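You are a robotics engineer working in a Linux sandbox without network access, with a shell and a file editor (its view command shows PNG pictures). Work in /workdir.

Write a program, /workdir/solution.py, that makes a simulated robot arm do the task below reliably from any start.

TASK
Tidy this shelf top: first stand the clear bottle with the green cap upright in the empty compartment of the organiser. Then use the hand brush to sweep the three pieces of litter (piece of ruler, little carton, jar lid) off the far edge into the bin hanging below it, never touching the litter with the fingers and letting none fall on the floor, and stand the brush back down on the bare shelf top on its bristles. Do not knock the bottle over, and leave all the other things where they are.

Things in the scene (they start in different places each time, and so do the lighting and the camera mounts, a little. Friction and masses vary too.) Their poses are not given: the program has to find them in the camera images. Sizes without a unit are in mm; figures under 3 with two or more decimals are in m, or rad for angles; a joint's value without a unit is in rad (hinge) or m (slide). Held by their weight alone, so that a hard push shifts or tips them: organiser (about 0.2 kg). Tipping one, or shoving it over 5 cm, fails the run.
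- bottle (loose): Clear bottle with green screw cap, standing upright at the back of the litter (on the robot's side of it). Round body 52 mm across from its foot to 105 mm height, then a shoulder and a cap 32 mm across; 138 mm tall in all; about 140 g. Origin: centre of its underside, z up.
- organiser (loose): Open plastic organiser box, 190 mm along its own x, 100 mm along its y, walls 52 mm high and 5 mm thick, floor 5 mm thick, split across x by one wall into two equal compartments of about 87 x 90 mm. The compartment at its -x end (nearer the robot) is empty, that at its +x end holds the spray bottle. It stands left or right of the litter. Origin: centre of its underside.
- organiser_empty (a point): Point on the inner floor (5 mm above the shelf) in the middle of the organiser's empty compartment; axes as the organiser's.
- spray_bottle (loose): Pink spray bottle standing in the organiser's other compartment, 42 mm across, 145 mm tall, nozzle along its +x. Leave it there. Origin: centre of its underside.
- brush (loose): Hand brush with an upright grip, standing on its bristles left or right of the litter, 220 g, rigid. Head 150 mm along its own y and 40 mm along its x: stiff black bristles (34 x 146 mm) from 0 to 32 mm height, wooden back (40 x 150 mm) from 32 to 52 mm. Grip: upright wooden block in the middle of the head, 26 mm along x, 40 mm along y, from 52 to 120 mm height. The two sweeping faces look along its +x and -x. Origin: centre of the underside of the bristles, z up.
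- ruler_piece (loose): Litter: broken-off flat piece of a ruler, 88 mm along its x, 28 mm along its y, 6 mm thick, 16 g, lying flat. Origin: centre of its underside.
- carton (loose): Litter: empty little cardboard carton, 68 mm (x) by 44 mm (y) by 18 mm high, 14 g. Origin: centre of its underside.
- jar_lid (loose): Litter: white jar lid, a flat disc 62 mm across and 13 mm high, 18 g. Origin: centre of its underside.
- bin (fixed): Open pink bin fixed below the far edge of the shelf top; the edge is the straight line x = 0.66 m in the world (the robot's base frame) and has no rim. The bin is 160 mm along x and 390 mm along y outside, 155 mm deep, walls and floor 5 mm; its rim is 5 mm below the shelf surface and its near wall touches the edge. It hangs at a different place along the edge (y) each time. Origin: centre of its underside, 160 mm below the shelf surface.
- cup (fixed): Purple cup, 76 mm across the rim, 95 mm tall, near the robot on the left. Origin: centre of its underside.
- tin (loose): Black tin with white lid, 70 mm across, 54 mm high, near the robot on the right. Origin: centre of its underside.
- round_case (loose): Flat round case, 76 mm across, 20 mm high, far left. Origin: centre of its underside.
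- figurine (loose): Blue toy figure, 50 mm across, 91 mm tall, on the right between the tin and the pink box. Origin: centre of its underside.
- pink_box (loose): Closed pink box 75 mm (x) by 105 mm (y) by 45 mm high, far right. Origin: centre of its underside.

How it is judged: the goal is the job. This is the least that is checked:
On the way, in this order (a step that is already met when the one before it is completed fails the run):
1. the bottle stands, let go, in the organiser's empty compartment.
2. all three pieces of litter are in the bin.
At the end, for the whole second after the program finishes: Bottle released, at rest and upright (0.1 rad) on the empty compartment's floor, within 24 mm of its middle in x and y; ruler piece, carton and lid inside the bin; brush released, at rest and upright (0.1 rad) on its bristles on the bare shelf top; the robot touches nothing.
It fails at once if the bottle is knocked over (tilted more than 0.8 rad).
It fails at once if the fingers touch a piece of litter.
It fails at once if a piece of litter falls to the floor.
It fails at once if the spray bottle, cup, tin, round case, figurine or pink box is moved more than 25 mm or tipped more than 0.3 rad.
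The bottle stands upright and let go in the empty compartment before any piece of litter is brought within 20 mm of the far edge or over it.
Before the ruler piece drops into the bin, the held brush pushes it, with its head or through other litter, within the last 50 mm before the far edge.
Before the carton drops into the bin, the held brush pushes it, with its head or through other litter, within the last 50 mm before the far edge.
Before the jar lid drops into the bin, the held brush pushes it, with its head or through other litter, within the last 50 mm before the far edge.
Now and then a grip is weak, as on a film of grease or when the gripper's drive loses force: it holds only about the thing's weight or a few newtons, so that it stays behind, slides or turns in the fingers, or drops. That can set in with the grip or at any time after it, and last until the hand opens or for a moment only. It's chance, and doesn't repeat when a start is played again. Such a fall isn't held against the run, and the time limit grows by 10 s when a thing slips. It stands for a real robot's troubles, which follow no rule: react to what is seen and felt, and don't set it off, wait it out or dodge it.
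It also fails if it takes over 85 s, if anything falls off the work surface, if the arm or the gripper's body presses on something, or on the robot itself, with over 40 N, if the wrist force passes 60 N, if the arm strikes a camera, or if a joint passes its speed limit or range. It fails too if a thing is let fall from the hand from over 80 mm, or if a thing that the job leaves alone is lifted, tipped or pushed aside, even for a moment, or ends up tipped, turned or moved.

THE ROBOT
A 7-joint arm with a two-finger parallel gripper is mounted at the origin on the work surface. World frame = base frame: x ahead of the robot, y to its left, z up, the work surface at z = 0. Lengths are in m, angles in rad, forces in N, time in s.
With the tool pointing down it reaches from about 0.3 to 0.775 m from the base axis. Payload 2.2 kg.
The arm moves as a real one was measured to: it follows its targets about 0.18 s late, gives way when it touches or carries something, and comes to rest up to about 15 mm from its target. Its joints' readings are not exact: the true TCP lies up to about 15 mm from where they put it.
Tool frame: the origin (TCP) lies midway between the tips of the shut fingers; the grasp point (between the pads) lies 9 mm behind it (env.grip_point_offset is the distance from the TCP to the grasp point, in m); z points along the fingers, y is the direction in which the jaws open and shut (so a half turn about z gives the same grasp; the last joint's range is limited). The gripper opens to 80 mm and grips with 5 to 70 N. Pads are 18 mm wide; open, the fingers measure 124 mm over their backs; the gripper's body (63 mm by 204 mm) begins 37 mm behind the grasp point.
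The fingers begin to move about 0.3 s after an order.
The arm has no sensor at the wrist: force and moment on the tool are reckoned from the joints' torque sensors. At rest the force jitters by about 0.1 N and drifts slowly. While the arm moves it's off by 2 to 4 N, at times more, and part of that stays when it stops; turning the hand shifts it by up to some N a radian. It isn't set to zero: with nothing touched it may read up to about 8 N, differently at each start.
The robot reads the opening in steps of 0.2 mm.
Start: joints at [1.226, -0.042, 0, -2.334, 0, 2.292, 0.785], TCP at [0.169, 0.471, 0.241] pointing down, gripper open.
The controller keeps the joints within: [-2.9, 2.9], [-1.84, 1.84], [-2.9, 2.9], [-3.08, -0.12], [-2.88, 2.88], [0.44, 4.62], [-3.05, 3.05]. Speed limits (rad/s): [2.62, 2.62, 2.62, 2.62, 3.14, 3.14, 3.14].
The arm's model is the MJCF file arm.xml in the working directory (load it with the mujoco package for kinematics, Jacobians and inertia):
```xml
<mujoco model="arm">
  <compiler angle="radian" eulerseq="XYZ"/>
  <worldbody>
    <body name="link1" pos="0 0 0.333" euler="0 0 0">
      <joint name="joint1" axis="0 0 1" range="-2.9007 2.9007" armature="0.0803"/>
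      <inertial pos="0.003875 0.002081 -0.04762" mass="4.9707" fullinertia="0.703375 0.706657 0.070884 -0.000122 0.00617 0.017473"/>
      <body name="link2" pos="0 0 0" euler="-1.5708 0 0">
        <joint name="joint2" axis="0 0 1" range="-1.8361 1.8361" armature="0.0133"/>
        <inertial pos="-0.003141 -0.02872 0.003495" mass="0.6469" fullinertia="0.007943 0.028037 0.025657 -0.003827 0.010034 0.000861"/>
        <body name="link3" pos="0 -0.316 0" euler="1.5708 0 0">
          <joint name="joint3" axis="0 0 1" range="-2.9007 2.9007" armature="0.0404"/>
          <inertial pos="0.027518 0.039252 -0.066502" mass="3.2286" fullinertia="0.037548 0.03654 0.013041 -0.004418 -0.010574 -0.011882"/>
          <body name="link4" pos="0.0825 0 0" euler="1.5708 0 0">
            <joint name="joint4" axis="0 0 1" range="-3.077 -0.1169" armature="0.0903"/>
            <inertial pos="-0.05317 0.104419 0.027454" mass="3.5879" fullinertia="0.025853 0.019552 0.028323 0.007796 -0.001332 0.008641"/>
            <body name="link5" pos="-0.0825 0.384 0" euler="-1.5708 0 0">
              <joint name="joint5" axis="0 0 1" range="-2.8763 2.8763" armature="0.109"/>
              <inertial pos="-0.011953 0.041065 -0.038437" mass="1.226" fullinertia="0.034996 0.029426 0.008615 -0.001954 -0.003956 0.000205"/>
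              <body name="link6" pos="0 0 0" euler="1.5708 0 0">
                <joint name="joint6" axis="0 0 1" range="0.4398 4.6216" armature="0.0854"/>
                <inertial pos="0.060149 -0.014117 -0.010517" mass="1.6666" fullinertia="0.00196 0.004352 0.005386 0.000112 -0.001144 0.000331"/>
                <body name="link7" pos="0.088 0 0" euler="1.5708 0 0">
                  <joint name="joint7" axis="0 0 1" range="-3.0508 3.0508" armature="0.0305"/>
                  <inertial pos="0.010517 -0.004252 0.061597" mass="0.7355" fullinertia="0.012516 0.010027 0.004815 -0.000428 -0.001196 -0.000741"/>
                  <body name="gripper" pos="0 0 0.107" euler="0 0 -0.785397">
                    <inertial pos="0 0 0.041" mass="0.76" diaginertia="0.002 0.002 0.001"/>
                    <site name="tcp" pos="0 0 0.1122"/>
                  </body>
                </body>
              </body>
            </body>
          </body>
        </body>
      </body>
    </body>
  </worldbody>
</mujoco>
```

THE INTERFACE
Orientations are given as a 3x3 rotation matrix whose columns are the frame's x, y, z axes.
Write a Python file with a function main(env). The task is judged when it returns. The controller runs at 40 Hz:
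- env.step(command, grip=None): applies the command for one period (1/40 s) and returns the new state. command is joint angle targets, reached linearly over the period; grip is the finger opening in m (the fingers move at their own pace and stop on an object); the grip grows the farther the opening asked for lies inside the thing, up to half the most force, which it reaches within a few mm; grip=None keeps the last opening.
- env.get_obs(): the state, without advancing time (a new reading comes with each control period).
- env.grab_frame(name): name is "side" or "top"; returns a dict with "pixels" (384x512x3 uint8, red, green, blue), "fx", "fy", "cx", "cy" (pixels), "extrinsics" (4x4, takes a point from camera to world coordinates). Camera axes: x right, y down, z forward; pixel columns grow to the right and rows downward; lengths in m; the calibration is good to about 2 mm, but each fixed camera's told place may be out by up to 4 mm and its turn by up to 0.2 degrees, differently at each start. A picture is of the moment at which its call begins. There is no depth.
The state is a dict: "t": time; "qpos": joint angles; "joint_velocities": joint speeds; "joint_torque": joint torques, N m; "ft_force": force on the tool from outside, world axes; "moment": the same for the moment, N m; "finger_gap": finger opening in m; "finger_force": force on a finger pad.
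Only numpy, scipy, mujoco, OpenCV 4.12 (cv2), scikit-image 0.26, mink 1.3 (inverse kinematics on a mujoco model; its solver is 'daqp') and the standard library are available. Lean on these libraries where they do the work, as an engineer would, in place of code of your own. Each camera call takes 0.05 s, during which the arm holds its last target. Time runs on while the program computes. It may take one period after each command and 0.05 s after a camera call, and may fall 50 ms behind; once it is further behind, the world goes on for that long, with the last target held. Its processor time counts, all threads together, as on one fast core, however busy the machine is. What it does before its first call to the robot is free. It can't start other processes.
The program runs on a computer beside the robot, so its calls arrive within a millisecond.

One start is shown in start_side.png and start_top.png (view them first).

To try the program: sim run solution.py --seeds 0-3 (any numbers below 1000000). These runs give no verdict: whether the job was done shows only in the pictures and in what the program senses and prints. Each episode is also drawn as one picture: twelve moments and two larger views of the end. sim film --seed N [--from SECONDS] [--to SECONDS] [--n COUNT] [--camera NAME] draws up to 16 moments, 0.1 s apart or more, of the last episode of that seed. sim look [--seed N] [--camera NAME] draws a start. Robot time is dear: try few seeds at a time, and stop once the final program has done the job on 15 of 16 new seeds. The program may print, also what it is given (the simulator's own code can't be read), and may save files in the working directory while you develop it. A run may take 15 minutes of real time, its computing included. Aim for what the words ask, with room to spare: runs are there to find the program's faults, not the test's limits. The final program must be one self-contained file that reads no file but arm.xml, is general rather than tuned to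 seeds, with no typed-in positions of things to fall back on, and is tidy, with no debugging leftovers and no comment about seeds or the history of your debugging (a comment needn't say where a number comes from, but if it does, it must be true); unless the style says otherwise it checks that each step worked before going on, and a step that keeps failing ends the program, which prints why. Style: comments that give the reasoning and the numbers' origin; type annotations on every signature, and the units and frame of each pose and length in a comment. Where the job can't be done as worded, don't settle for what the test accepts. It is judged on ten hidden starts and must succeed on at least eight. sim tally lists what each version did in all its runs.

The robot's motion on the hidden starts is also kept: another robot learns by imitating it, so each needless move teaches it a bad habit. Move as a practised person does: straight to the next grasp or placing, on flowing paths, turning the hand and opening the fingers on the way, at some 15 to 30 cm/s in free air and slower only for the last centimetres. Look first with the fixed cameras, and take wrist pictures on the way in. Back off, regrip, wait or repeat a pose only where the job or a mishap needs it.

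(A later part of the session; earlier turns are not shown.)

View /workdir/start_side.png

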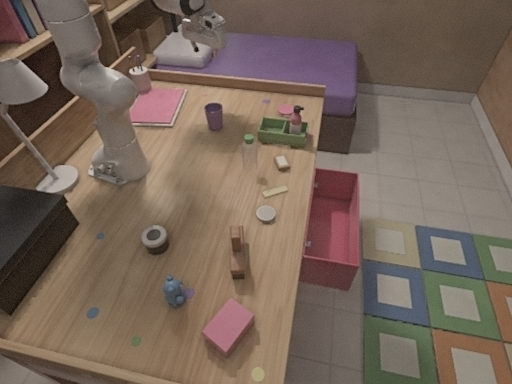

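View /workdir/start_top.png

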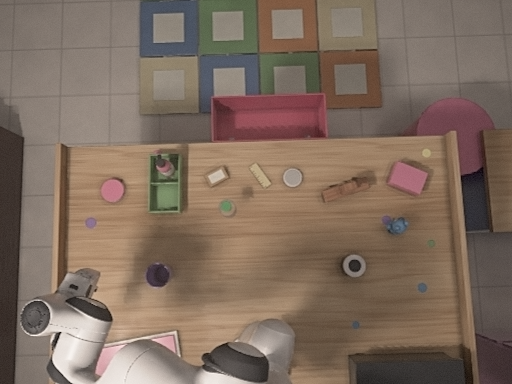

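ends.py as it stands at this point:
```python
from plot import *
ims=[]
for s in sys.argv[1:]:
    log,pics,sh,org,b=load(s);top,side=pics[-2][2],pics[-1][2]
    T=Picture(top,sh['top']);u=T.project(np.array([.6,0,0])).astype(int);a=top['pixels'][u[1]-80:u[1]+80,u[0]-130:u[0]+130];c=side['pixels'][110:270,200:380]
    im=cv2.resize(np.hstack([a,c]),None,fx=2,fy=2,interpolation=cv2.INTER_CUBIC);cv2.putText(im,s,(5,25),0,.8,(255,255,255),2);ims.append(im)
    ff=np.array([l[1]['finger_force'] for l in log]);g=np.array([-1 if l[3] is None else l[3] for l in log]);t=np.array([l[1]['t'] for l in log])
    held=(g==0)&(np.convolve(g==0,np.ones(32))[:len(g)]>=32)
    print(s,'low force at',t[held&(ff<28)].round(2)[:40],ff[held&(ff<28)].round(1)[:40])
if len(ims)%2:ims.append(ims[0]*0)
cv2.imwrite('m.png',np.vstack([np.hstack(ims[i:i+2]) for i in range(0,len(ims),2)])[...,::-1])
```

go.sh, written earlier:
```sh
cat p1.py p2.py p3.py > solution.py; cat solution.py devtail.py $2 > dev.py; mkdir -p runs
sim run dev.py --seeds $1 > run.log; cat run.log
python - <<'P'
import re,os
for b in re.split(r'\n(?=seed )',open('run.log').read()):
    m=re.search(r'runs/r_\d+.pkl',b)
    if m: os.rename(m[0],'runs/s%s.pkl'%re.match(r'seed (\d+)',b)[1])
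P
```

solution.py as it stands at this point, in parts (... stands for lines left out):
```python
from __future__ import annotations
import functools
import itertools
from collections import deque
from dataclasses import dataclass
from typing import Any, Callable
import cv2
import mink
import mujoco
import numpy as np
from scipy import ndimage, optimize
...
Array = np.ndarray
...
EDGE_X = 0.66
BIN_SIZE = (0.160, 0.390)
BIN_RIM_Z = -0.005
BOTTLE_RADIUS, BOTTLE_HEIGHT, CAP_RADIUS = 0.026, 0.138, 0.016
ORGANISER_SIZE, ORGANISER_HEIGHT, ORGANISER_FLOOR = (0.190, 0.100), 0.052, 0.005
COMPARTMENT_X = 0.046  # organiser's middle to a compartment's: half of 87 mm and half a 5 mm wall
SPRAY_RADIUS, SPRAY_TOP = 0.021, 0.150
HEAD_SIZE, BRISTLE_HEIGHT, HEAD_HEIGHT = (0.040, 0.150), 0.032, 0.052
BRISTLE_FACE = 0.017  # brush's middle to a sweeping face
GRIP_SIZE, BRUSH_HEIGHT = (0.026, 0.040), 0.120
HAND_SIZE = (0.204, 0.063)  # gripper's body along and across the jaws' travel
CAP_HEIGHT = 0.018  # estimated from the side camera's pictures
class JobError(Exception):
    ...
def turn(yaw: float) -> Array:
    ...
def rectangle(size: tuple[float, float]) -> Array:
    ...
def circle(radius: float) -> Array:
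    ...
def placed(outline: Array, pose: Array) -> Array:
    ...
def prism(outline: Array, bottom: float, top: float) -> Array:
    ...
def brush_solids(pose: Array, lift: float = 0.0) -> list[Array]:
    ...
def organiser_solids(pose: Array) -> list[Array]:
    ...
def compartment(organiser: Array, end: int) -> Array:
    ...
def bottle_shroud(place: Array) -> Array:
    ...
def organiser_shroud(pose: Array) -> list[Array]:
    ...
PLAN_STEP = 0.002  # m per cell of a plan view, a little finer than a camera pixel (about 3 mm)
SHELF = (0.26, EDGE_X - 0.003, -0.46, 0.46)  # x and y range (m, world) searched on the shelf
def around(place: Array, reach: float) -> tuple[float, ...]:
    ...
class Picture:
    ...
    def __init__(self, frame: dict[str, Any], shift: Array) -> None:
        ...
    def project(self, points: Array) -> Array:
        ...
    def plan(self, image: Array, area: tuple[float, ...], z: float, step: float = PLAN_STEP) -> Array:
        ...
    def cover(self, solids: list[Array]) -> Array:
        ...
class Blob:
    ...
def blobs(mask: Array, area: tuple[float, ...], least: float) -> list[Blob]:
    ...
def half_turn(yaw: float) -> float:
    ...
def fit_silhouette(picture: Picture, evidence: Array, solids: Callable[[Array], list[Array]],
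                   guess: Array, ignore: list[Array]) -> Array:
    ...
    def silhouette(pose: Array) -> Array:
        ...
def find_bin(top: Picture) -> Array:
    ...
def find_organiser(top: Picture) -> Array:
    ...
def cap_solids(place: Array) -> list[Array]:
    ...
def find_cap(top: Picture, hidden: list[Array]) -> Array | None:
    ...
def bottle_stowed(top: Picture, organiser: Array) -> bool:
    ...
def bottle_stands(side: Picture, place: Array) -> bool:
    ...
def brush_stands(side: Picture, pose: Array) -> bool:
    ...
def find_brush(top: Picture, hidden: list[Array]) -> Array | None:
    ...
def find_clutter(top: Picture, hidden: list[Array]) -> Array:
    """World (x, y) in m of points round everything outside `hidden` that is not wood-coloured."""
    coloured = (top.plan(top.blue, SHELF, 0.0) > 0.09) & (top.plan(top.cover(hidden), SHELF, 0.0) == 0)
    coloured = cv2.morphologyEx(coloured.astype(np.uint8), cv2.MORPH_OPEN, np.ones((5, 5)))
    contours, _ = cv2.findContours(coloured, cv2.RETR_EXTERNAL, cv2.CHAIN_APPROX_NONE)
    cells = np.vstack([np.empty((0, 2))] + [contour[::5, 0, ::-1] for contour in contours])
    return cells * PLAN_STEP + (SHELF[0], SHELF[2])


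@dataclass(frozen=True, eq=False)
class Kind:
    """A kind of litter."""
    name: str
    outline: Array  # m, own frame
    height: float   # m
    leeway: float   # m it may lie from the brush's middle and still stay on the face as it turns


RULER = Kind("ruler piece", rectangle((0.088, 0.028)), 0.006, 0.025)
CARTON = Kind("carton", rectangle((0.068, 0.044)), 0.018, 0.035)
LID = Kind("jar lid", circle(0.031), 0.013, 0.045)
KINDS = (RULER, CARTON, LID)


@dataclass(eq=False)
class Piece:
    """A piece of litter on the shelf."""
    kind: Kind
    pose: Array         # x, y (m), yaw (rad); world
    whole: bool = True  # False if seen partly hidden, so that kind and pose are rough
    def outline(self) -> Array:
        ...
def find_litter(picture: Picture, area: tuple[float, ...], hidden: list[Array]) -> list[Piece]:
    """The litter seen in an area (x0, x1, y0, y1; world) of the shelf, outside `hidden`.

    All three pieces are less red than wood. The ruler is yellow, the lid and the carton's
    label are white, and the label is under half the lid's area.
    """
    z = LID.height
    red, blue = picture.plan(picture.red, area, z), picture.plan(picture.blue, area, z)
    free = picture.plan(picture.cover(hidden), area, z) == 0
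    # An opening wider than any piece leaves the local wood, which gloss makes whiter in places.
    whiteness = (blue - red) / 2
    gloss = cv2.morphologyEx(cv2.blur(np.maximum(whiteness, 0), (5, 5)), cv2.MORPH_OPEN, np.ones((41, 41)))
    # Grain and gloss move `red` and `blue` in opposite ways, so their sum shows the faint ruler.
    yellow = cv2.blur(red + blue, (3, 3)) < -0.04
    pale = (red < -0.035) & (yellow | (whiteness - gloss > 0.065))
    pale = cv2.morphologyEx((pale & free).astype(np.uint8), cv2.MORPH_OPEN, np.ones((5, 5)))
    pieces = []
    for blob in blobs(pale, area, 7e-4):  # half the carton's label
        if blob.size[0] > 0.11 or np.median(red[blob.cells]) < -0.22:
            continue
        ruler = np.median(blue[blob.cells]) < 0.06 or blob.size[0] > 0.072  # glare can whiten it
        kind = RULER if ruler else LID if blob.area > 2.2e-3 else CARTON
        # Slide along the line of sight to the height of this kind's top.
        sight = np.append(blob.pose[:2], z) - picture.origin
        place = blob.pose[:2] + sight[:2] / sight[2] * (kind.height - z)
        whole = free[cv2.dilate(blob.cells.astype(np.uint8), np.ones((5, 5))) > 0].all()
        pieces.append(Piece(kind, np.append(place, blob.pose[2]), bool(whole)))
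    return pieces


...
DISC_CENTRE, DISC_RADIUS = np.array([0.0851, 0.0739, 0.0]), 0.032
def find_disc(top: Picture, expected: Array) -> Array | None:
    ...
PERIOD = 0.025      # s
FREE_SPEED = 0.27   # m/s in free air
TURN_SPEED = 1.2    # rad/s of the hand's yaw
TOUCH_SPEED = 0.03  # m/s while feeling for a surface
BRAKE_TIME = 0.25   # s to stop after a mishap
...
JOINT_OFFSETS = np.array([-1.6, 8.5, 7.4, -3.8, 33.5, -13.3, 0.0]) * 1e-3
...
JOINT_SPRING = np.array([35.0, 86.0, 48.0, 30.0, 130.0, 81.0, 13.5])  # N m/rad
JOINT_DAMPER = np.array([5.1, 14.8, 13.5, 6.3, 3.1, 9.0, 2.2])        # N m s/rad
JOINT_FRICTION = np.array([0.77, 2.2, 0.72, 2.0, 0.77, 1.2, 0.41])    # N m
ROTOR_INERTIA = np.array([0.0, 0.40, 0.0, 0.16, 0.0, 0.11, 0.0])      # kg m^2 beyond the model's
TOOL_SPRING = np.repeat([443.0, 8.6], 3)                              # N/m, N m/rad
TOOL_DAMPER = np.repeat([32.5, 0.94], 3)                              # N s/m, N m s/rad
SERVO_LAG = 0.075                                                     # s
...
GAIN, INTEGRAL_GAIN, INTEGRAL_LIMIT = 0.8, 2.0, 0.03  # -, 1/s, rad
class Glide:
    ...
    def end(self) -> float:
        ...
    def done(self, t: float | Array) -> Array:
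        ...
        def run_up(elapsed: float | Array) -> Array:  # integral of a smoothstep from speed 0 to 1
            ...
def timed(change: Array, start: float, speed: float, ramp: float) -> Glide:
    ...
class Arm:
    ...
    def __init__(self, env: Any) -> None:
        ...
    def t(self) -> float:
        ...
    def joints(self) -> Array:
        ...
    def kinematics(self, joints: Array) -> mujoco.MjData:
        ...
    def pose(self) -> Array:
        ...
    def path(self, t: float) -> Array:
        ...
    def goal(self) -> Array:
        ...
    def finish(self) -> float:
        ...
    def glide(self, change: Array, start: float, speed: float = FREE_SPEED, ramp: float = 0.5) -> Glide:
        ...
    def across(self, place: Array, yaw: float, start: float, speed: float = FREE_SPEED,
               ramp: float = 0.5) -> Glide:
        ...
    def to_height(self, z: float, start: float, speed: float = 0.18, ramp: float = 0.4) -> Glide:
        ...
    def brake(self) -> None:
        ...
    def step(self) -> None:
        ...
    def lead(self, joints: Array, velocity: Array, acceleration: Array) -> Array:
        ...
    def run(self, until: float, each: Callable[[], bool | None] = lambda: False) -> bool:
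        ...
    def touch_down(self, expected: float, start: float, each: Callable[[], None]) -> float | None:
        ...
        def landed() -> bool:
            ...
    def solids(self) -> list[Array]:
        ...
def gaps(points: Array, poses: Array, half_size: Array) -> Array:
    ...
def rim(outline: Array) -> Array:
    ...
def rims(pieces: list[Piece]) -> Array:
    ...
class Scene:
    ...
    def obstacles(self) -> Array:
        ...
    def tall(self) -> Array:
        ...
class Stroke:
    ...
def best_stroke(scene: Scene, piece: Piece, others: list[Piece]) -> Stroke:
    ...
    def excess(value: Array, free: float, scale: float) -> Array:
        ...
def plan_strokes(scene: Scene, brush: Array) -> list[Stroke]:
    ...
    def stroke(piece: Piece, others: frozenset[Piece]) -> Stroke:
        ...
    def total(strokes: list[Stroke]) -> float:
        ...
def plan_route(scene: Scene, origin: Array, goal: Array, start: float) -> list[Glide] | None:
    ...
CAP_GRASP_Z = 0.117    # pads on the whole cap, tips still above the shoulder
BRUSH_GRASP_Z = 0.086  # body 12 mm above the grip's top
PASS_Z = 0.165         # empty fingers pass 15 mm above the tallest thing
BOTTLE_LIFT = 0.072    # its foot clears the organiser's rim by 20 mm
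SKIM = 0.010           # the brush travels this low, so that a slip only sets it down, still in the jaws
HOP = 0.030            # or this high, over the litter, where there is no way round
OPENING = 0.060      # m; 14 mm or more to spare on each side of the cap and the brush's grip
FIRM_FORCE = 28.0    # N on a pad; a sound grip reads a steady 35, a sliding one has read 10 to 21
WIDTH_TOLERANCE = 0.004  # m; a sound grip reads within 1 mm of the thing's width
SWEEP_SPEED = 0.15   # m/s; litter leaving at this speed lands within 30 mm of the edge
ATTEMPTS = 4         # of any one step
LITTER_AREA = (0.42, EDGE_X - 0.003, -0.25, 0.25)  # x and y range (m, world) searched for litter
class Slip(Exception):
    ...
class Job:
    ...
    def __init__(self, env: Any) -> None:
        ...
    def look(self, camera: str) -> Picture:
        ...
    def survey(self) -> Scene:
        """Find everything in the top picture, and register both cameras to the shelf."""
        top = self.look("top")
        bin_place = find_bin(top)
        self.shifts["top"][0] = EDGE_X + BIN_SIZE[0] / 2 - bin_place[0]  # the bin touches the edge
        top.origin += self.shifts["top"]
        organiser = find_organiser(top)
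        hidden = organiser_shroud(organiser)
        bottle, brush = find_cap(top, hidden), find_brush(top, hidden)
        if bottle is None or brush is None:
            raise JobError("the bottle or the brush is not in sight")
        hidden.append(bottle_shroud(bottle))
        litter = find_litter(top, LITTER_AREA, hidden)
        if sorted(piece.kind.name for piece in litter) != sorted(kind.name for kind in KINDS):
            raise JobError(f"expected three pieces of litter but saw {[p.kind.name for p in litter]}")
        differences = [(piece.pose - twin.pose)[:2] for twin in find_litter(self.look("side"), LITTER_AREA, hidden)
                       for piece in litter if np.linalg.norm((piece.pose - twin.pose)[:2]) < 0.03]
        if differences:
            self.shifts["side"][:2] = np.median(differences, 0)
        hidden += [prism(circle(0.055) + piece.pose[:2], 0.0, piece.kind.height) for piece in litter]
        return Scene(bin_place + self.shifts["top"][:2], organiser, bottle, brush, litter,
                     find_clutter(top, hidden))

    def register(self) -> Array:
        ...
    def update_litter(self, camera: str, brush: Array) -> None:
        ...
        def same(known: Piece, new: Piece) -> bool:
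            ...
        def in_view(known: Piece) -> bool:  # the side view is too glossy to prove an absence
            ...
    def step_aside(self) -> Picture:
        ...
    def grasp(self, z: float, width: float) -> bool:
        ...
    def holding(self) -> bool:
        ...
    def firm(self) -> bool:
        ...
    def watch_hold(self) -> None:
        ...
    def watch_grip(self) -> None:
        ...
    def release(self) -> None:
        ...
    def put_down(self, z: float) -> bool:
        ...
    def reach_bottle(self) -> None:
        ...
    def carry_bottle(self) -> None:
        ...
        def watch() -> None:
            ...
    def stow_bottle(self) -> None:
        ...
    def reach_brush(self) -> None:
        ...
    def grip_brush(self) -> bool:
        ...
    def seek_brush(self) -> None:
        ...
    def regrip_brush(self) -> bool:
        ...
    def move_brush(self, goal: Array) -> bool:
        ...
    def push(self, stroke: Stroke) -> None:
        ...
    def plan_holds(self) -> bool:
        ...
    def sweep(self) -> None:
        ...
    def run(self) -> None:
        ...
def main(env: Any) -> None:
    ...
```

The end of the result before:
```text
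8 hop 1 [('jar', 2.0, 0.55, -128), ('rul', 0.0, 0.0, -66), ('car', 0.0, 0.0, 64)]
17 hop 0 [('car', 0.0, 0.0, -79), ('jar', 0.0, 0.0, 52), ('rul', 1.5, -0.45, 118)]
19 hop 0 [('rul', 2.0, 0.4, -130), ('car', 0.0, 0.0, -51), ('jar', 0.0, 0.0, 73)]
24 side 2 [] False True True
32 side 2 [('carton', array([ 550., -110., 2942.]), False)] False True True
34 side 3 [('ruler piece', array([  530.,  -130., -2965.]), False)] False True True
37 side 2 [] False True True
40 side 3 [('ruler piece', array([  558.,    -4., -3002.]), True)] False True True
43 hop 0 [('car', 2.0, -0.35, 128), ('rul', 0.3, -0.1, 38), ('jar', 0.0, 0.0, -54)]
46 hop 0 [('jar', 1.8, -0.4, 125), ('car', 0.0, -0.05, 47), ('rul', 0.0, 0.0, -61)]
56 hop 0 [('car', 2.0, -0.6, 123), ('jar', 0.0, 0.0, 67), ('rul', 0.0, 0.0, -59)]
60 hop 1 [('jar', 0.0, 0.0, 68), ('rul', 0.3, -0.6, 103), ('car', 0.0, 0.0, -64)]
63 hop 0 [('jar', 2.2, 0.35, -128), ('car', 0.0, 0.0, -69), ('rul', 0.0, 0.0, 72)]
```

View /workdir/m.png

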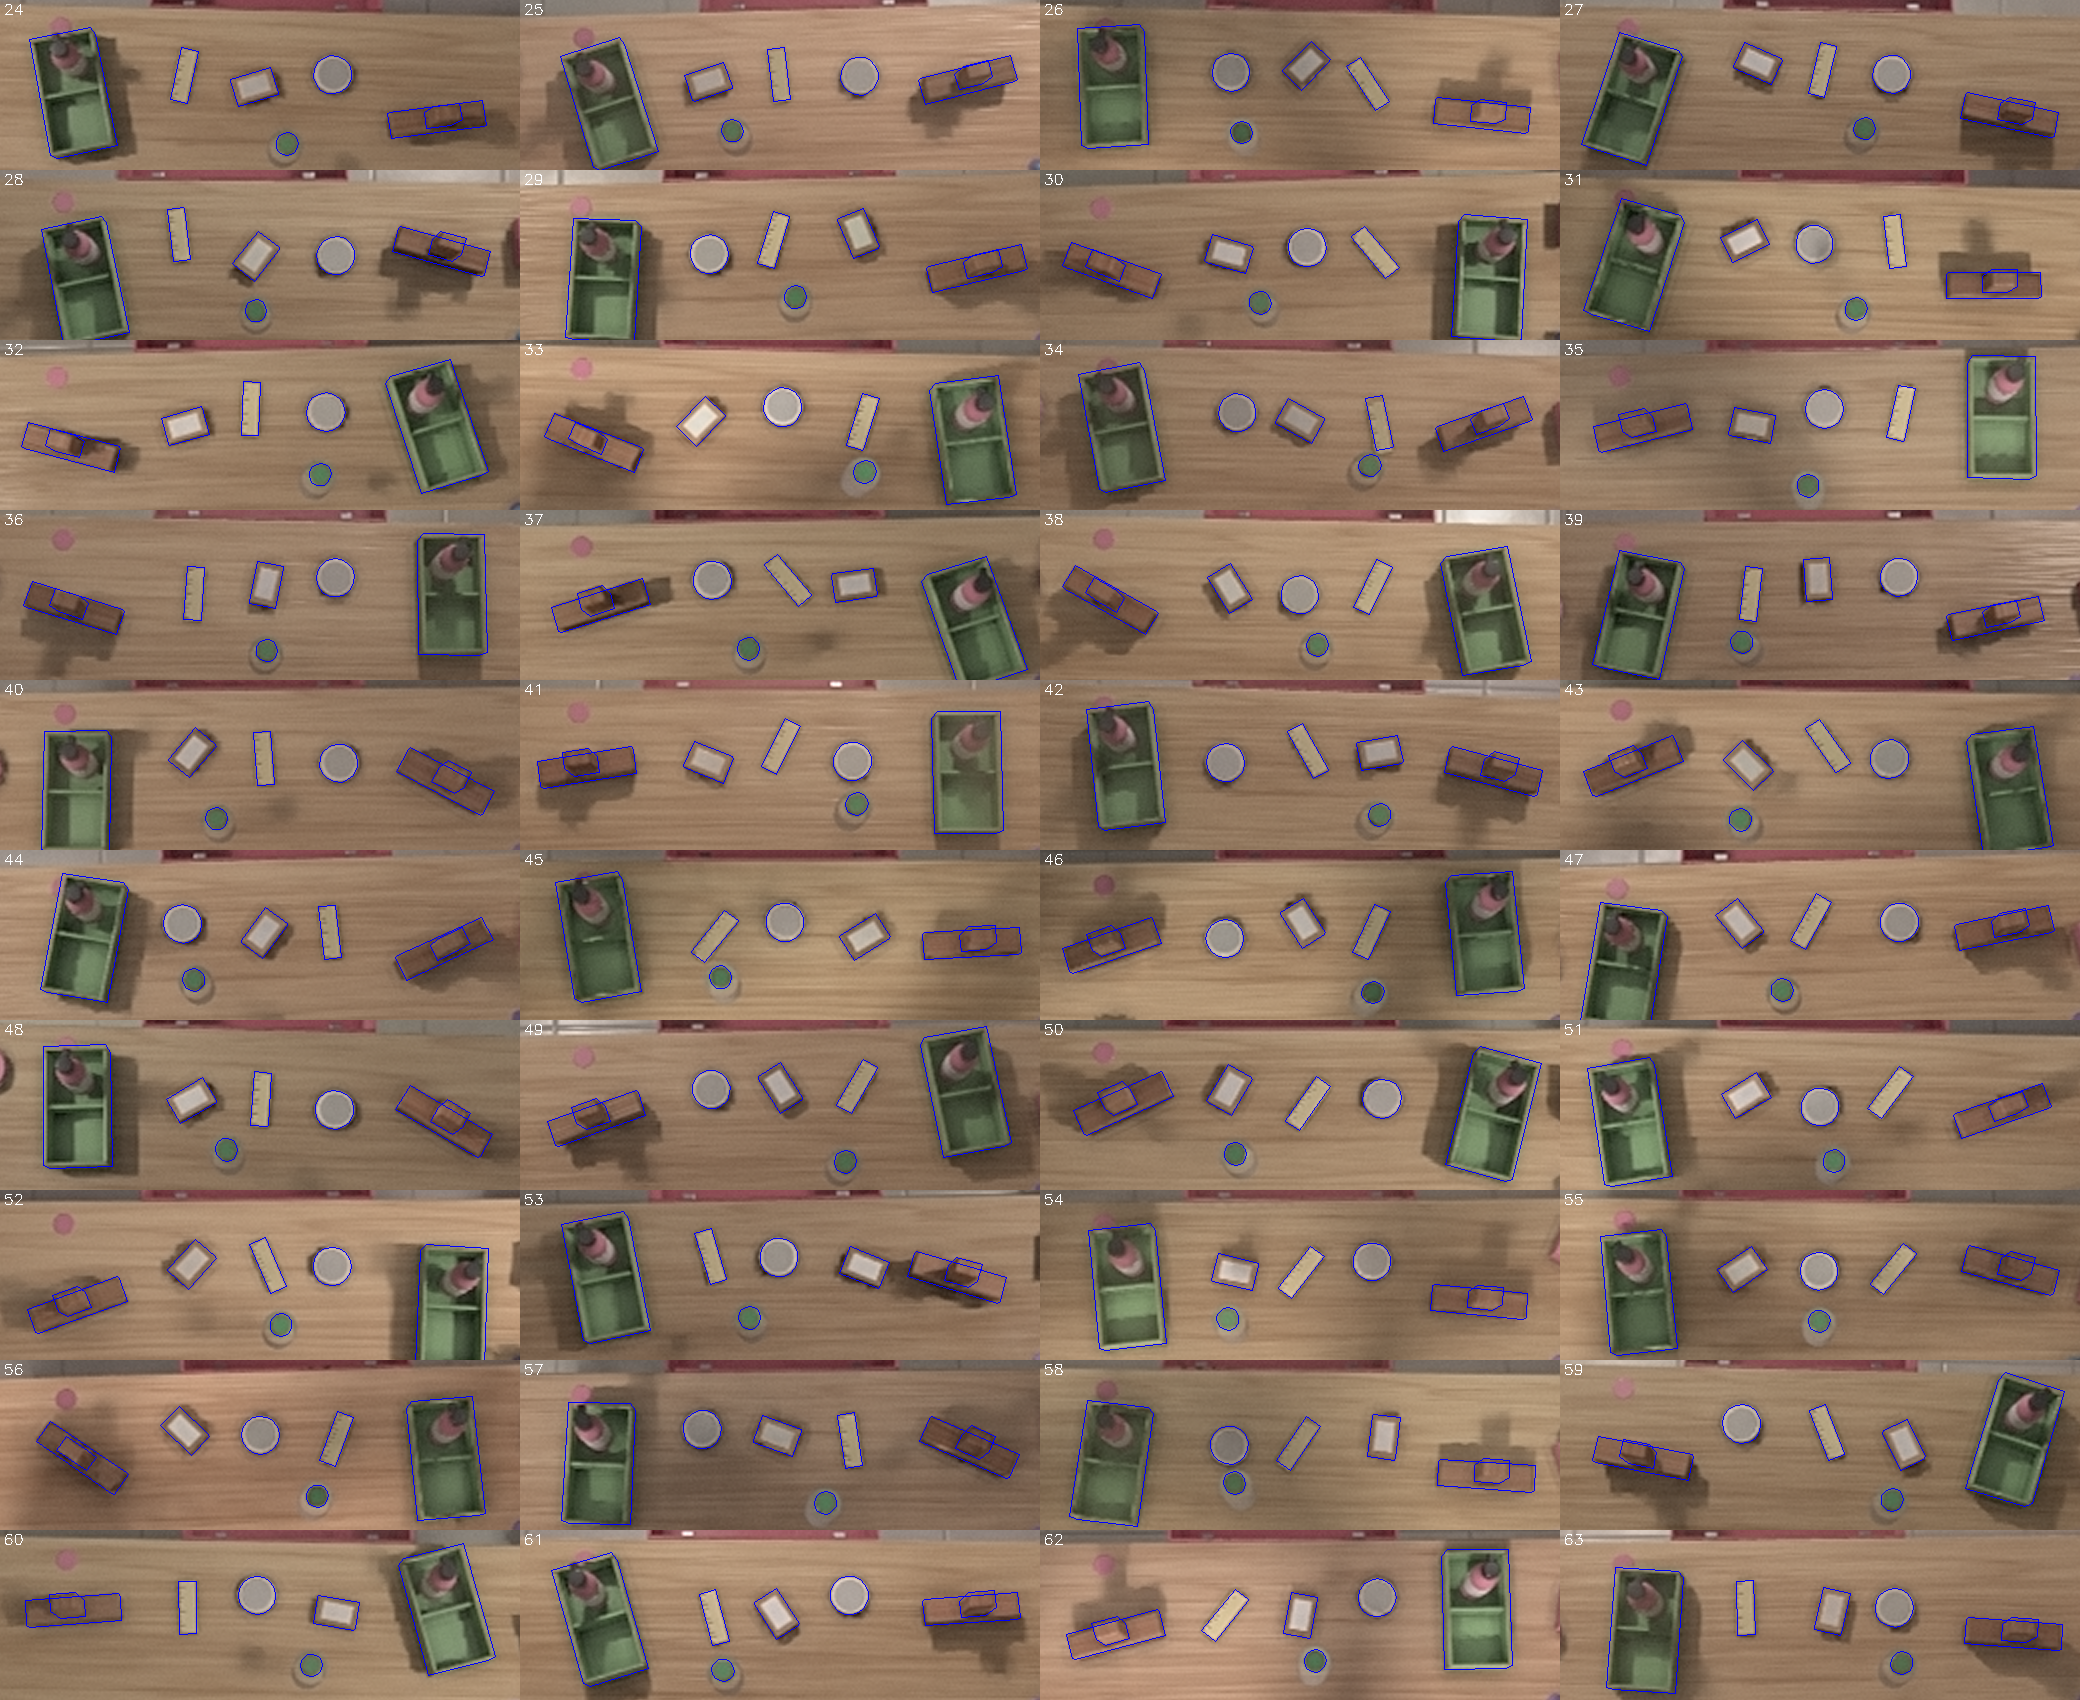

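```bash
cd /workdir; python - <<'E'
def rep(s,a,b):
    assert a in s,a
    return s.replace(a,b)
s=open('p1.py').read()
s=rep(s,"    leeway: float ","    pale: float     # m^2 of its top that is paler than wood\n    leeway: float ")
s=rep(s,"0.006, 0.025)","0.006, 2.5e-3, 0.025)");s=rep(s,"0.018, 0.035)","0.018, 1.4e-3, 0.035)");s=rep(s,"0.013, 0.045)","0.013, 3.0e-3, 0.045)")
s=rep(s,"LID if blob.area > 2.2e-3 else","LID if blob.area > (LID.pale + CARTON.pale) / 2 else")
s=rep(s,"blobs(pale, area, 7e-4):  # half the carton's label","blobs(pale, area, CARTON.pale / 2):")
s=rep(s,'''        whole = free[cv2.dilate(blob.cells.astype(np.uint8), np.ones((5, 5))) > 0].all()
''','''        whole = blob.area > 0.8 * kind.pale and free[ndimage.binary_dilation(blob.cells, iterations=2)].all()
''')
s=rep(s,"False if seen partly hidden,","False if only part of it was seen,")
open('p1.py','w').write(s)
s=open('p3.py').read()
s=rep(s,"if sorted(piece.kind.name for piece in litter) != sorted(kind.name for kind in KINDS):","if len(litter) != len(KINDS):")
open('p3.py','w').write(s)
E
cat p1.py p2.py p3.py > solution.py; python - <<'E'
import solution as S,fake,numpy as np,collections
A=collections.defaultdict(list);ob=S.blobs;last=[]
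def b(*a):
    r=ob(*a);last[:]=r;return r
S.blobs=b
for s in range(64):
    j=S.Job(fake.Env(s));sc=j.scene;hid=S.organiser_shroud(sc.organiser)+[S.bottle_shroud(sc.bottle)]
    for c in('top','side'):
        L=S.find_litter(j.look(c),S.LITTER_AREA,hid)
        for p in L:
            bl=min(last,key=lambda x:np.linalg.norm((x.pose-p.pose)[:2]));A[c,p.kind.name].append((bl.area*1e3,bl.size[0]*1e3))
            e=min(np.linalg.norm((p.pose-q.pose)[:2]) for q in sc.litter)
            if e>.006:print(s,c,p.kind.name,e,p.whole)
for k,v in A.items():print(k,np.percentile(v,[0,5,50,100],axis=0).T.round(1).tolist())
E
bash go.sh 17,19,56,60,63,53 | grep -v drawn; python ends.py 17 19 56 60 63 53
```

View /workdir/m.png

```text
5 side ruler piece 0.006255065616945978 False
34 side ruler piece 0.008335503056991525 True
40 side ruler piece 0.015378791327789684 False
('top', 'jar lid') [[2.8, 3.1, 3.2, 3.4], [54.5, 54.8, 55.8, 57.4]]
('top', 'ruler piece') [[0.9, 2.0, 2.6, 3.1], [65.8, 73.6, 86.2, 90.4]]
('top', 'carton') [[1.5, 1.5, 1.7, 2.0], [48.3, 48.5, 51.1, 54.3]]
('side', 'ruler piece') [[0.8, 1.6, 2.4, 3.8], [40.1, 66.2, 83.0, 90.1]]
('side', 'jar lid') [[2.2, 2.8, 3.3, 3.9], [46.5, 54.1, 57.7, 66.9]]
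('side', 'carton') [[0.9, 1.4, 1.7, 2.0], [34.1, 45.6, 50.6, 55.5]]
seed 17: ran (24.17 s)
  peaks (forces smoothed over 0.04 s; joint_speed as a share of its limit): {'wrist_N': 6.95, 'joint_speed': 0.39}
  printed:
    [22.77] Done: bottle in the organiser, no litter left on the shelf, brush standing.
    touch 5.5:-1.3 11.3:-0.7 14.8:0.1 18.1:-0.1 21.4:-0.0 shifts {'top': array([ 3.6, -4.8]), 'side': array([0.2, 1.7])}
    runs/r_65643095.pkl
seed 19: ran (24.2 s)
  peaks (forces smoothed over 0.04 s; joint_speed as a share of its limit): {'wrist_N': 7.98, 'joint_speed': 0.39}
  printed:
    [22.80] Done: bottle in the organiser, no litter left on the shelf, brush standing.
    touch 5.8:-1.4 11.5:-0.8 15.3:-0.1 18.5:0.0 21.4:0.0 shifts {'top': array([-2.3, -5.3]), 'side': array([-1.4,  0.3])}
    runs/r_59243437.pkl
seed 56: ran (24.47 s)
  peaks (forces smoothed over 0.04 s; joint_speed as a share of its limit): {'wrist_N': 5.9, 'joint_speed': 0.39}
  printed:
    [23.07] Done: bottle in the organiser, no litter left on the shelf, brush standing.
    touch 5.9:-1.4 11.6:-0.6 15.2:-0.1 18.6:0.0 21.7:-0.1 shifts {'top': array([-2.4,  2.7]), 'side': array([-0.6, -0.5])}
    runs/r_67990669.pkl
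seed 60: ran (25.8 s)
  peaks (forces smoothed over 0.04 s; joint_speed as a share of its limit): {'wrist_N': 7.3, 'joint_speed': 0.48}
  printed:
    [24.40] Done: bottle in the organiser, no litter left on the shelf, brush standing.
    touch 5.8:-1.6 12.7:-0.6 16.3:-0.1 20.1:0.0 23.0:-0.2 shifts {'top': array([-3.6, -0.2]), 'side': array([ 3. , -1.4])}
    runs/r_67034334.pkl
seed 63: ran (25.17 s)
  peaks (forces smoothed over 0.04 s; joint_speed as a share of its limit): {'wrist_N': 3.55, 'joint_speed': 0.39}
  printed:
    [23.77] Done: bottle in the organiser, no litter left on the shelf, brush standing.
    touch 6.5:-1.1 12.3:-1.1 15.9:-0.7 19.4:-0.5 22.4:-0.3 shifts {'top': array([4.6, 4.9]), 'side': array([-0.8, -5.5])}
    runs/r_66851595.pkl
seed 53: ran (23.32 s)
  peaks (forces smoothed over 0.04 s; joint_speed as a share of its limit): {'wrist_N': 4.53, 'joint_speed': 0.39}
  printed:
    [21.93] Done: bottle in the organiser, no litter left on the shelf, brush standing.
    touch 5.3:-1.2 11.0:-1.0 14.5:-0.5 17.7:-0.3 20.5:-0.3 shifts {'top': array([1.7, 3.5]), 'side': array([-2.2, -0.5])}
    runs/r_61301468.pkl
6 run
17 low force at [] []
19 low force at [] []
56 low force at [] []
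60 low force at [] []
63 low force at [] []
53 low force at [] []
```

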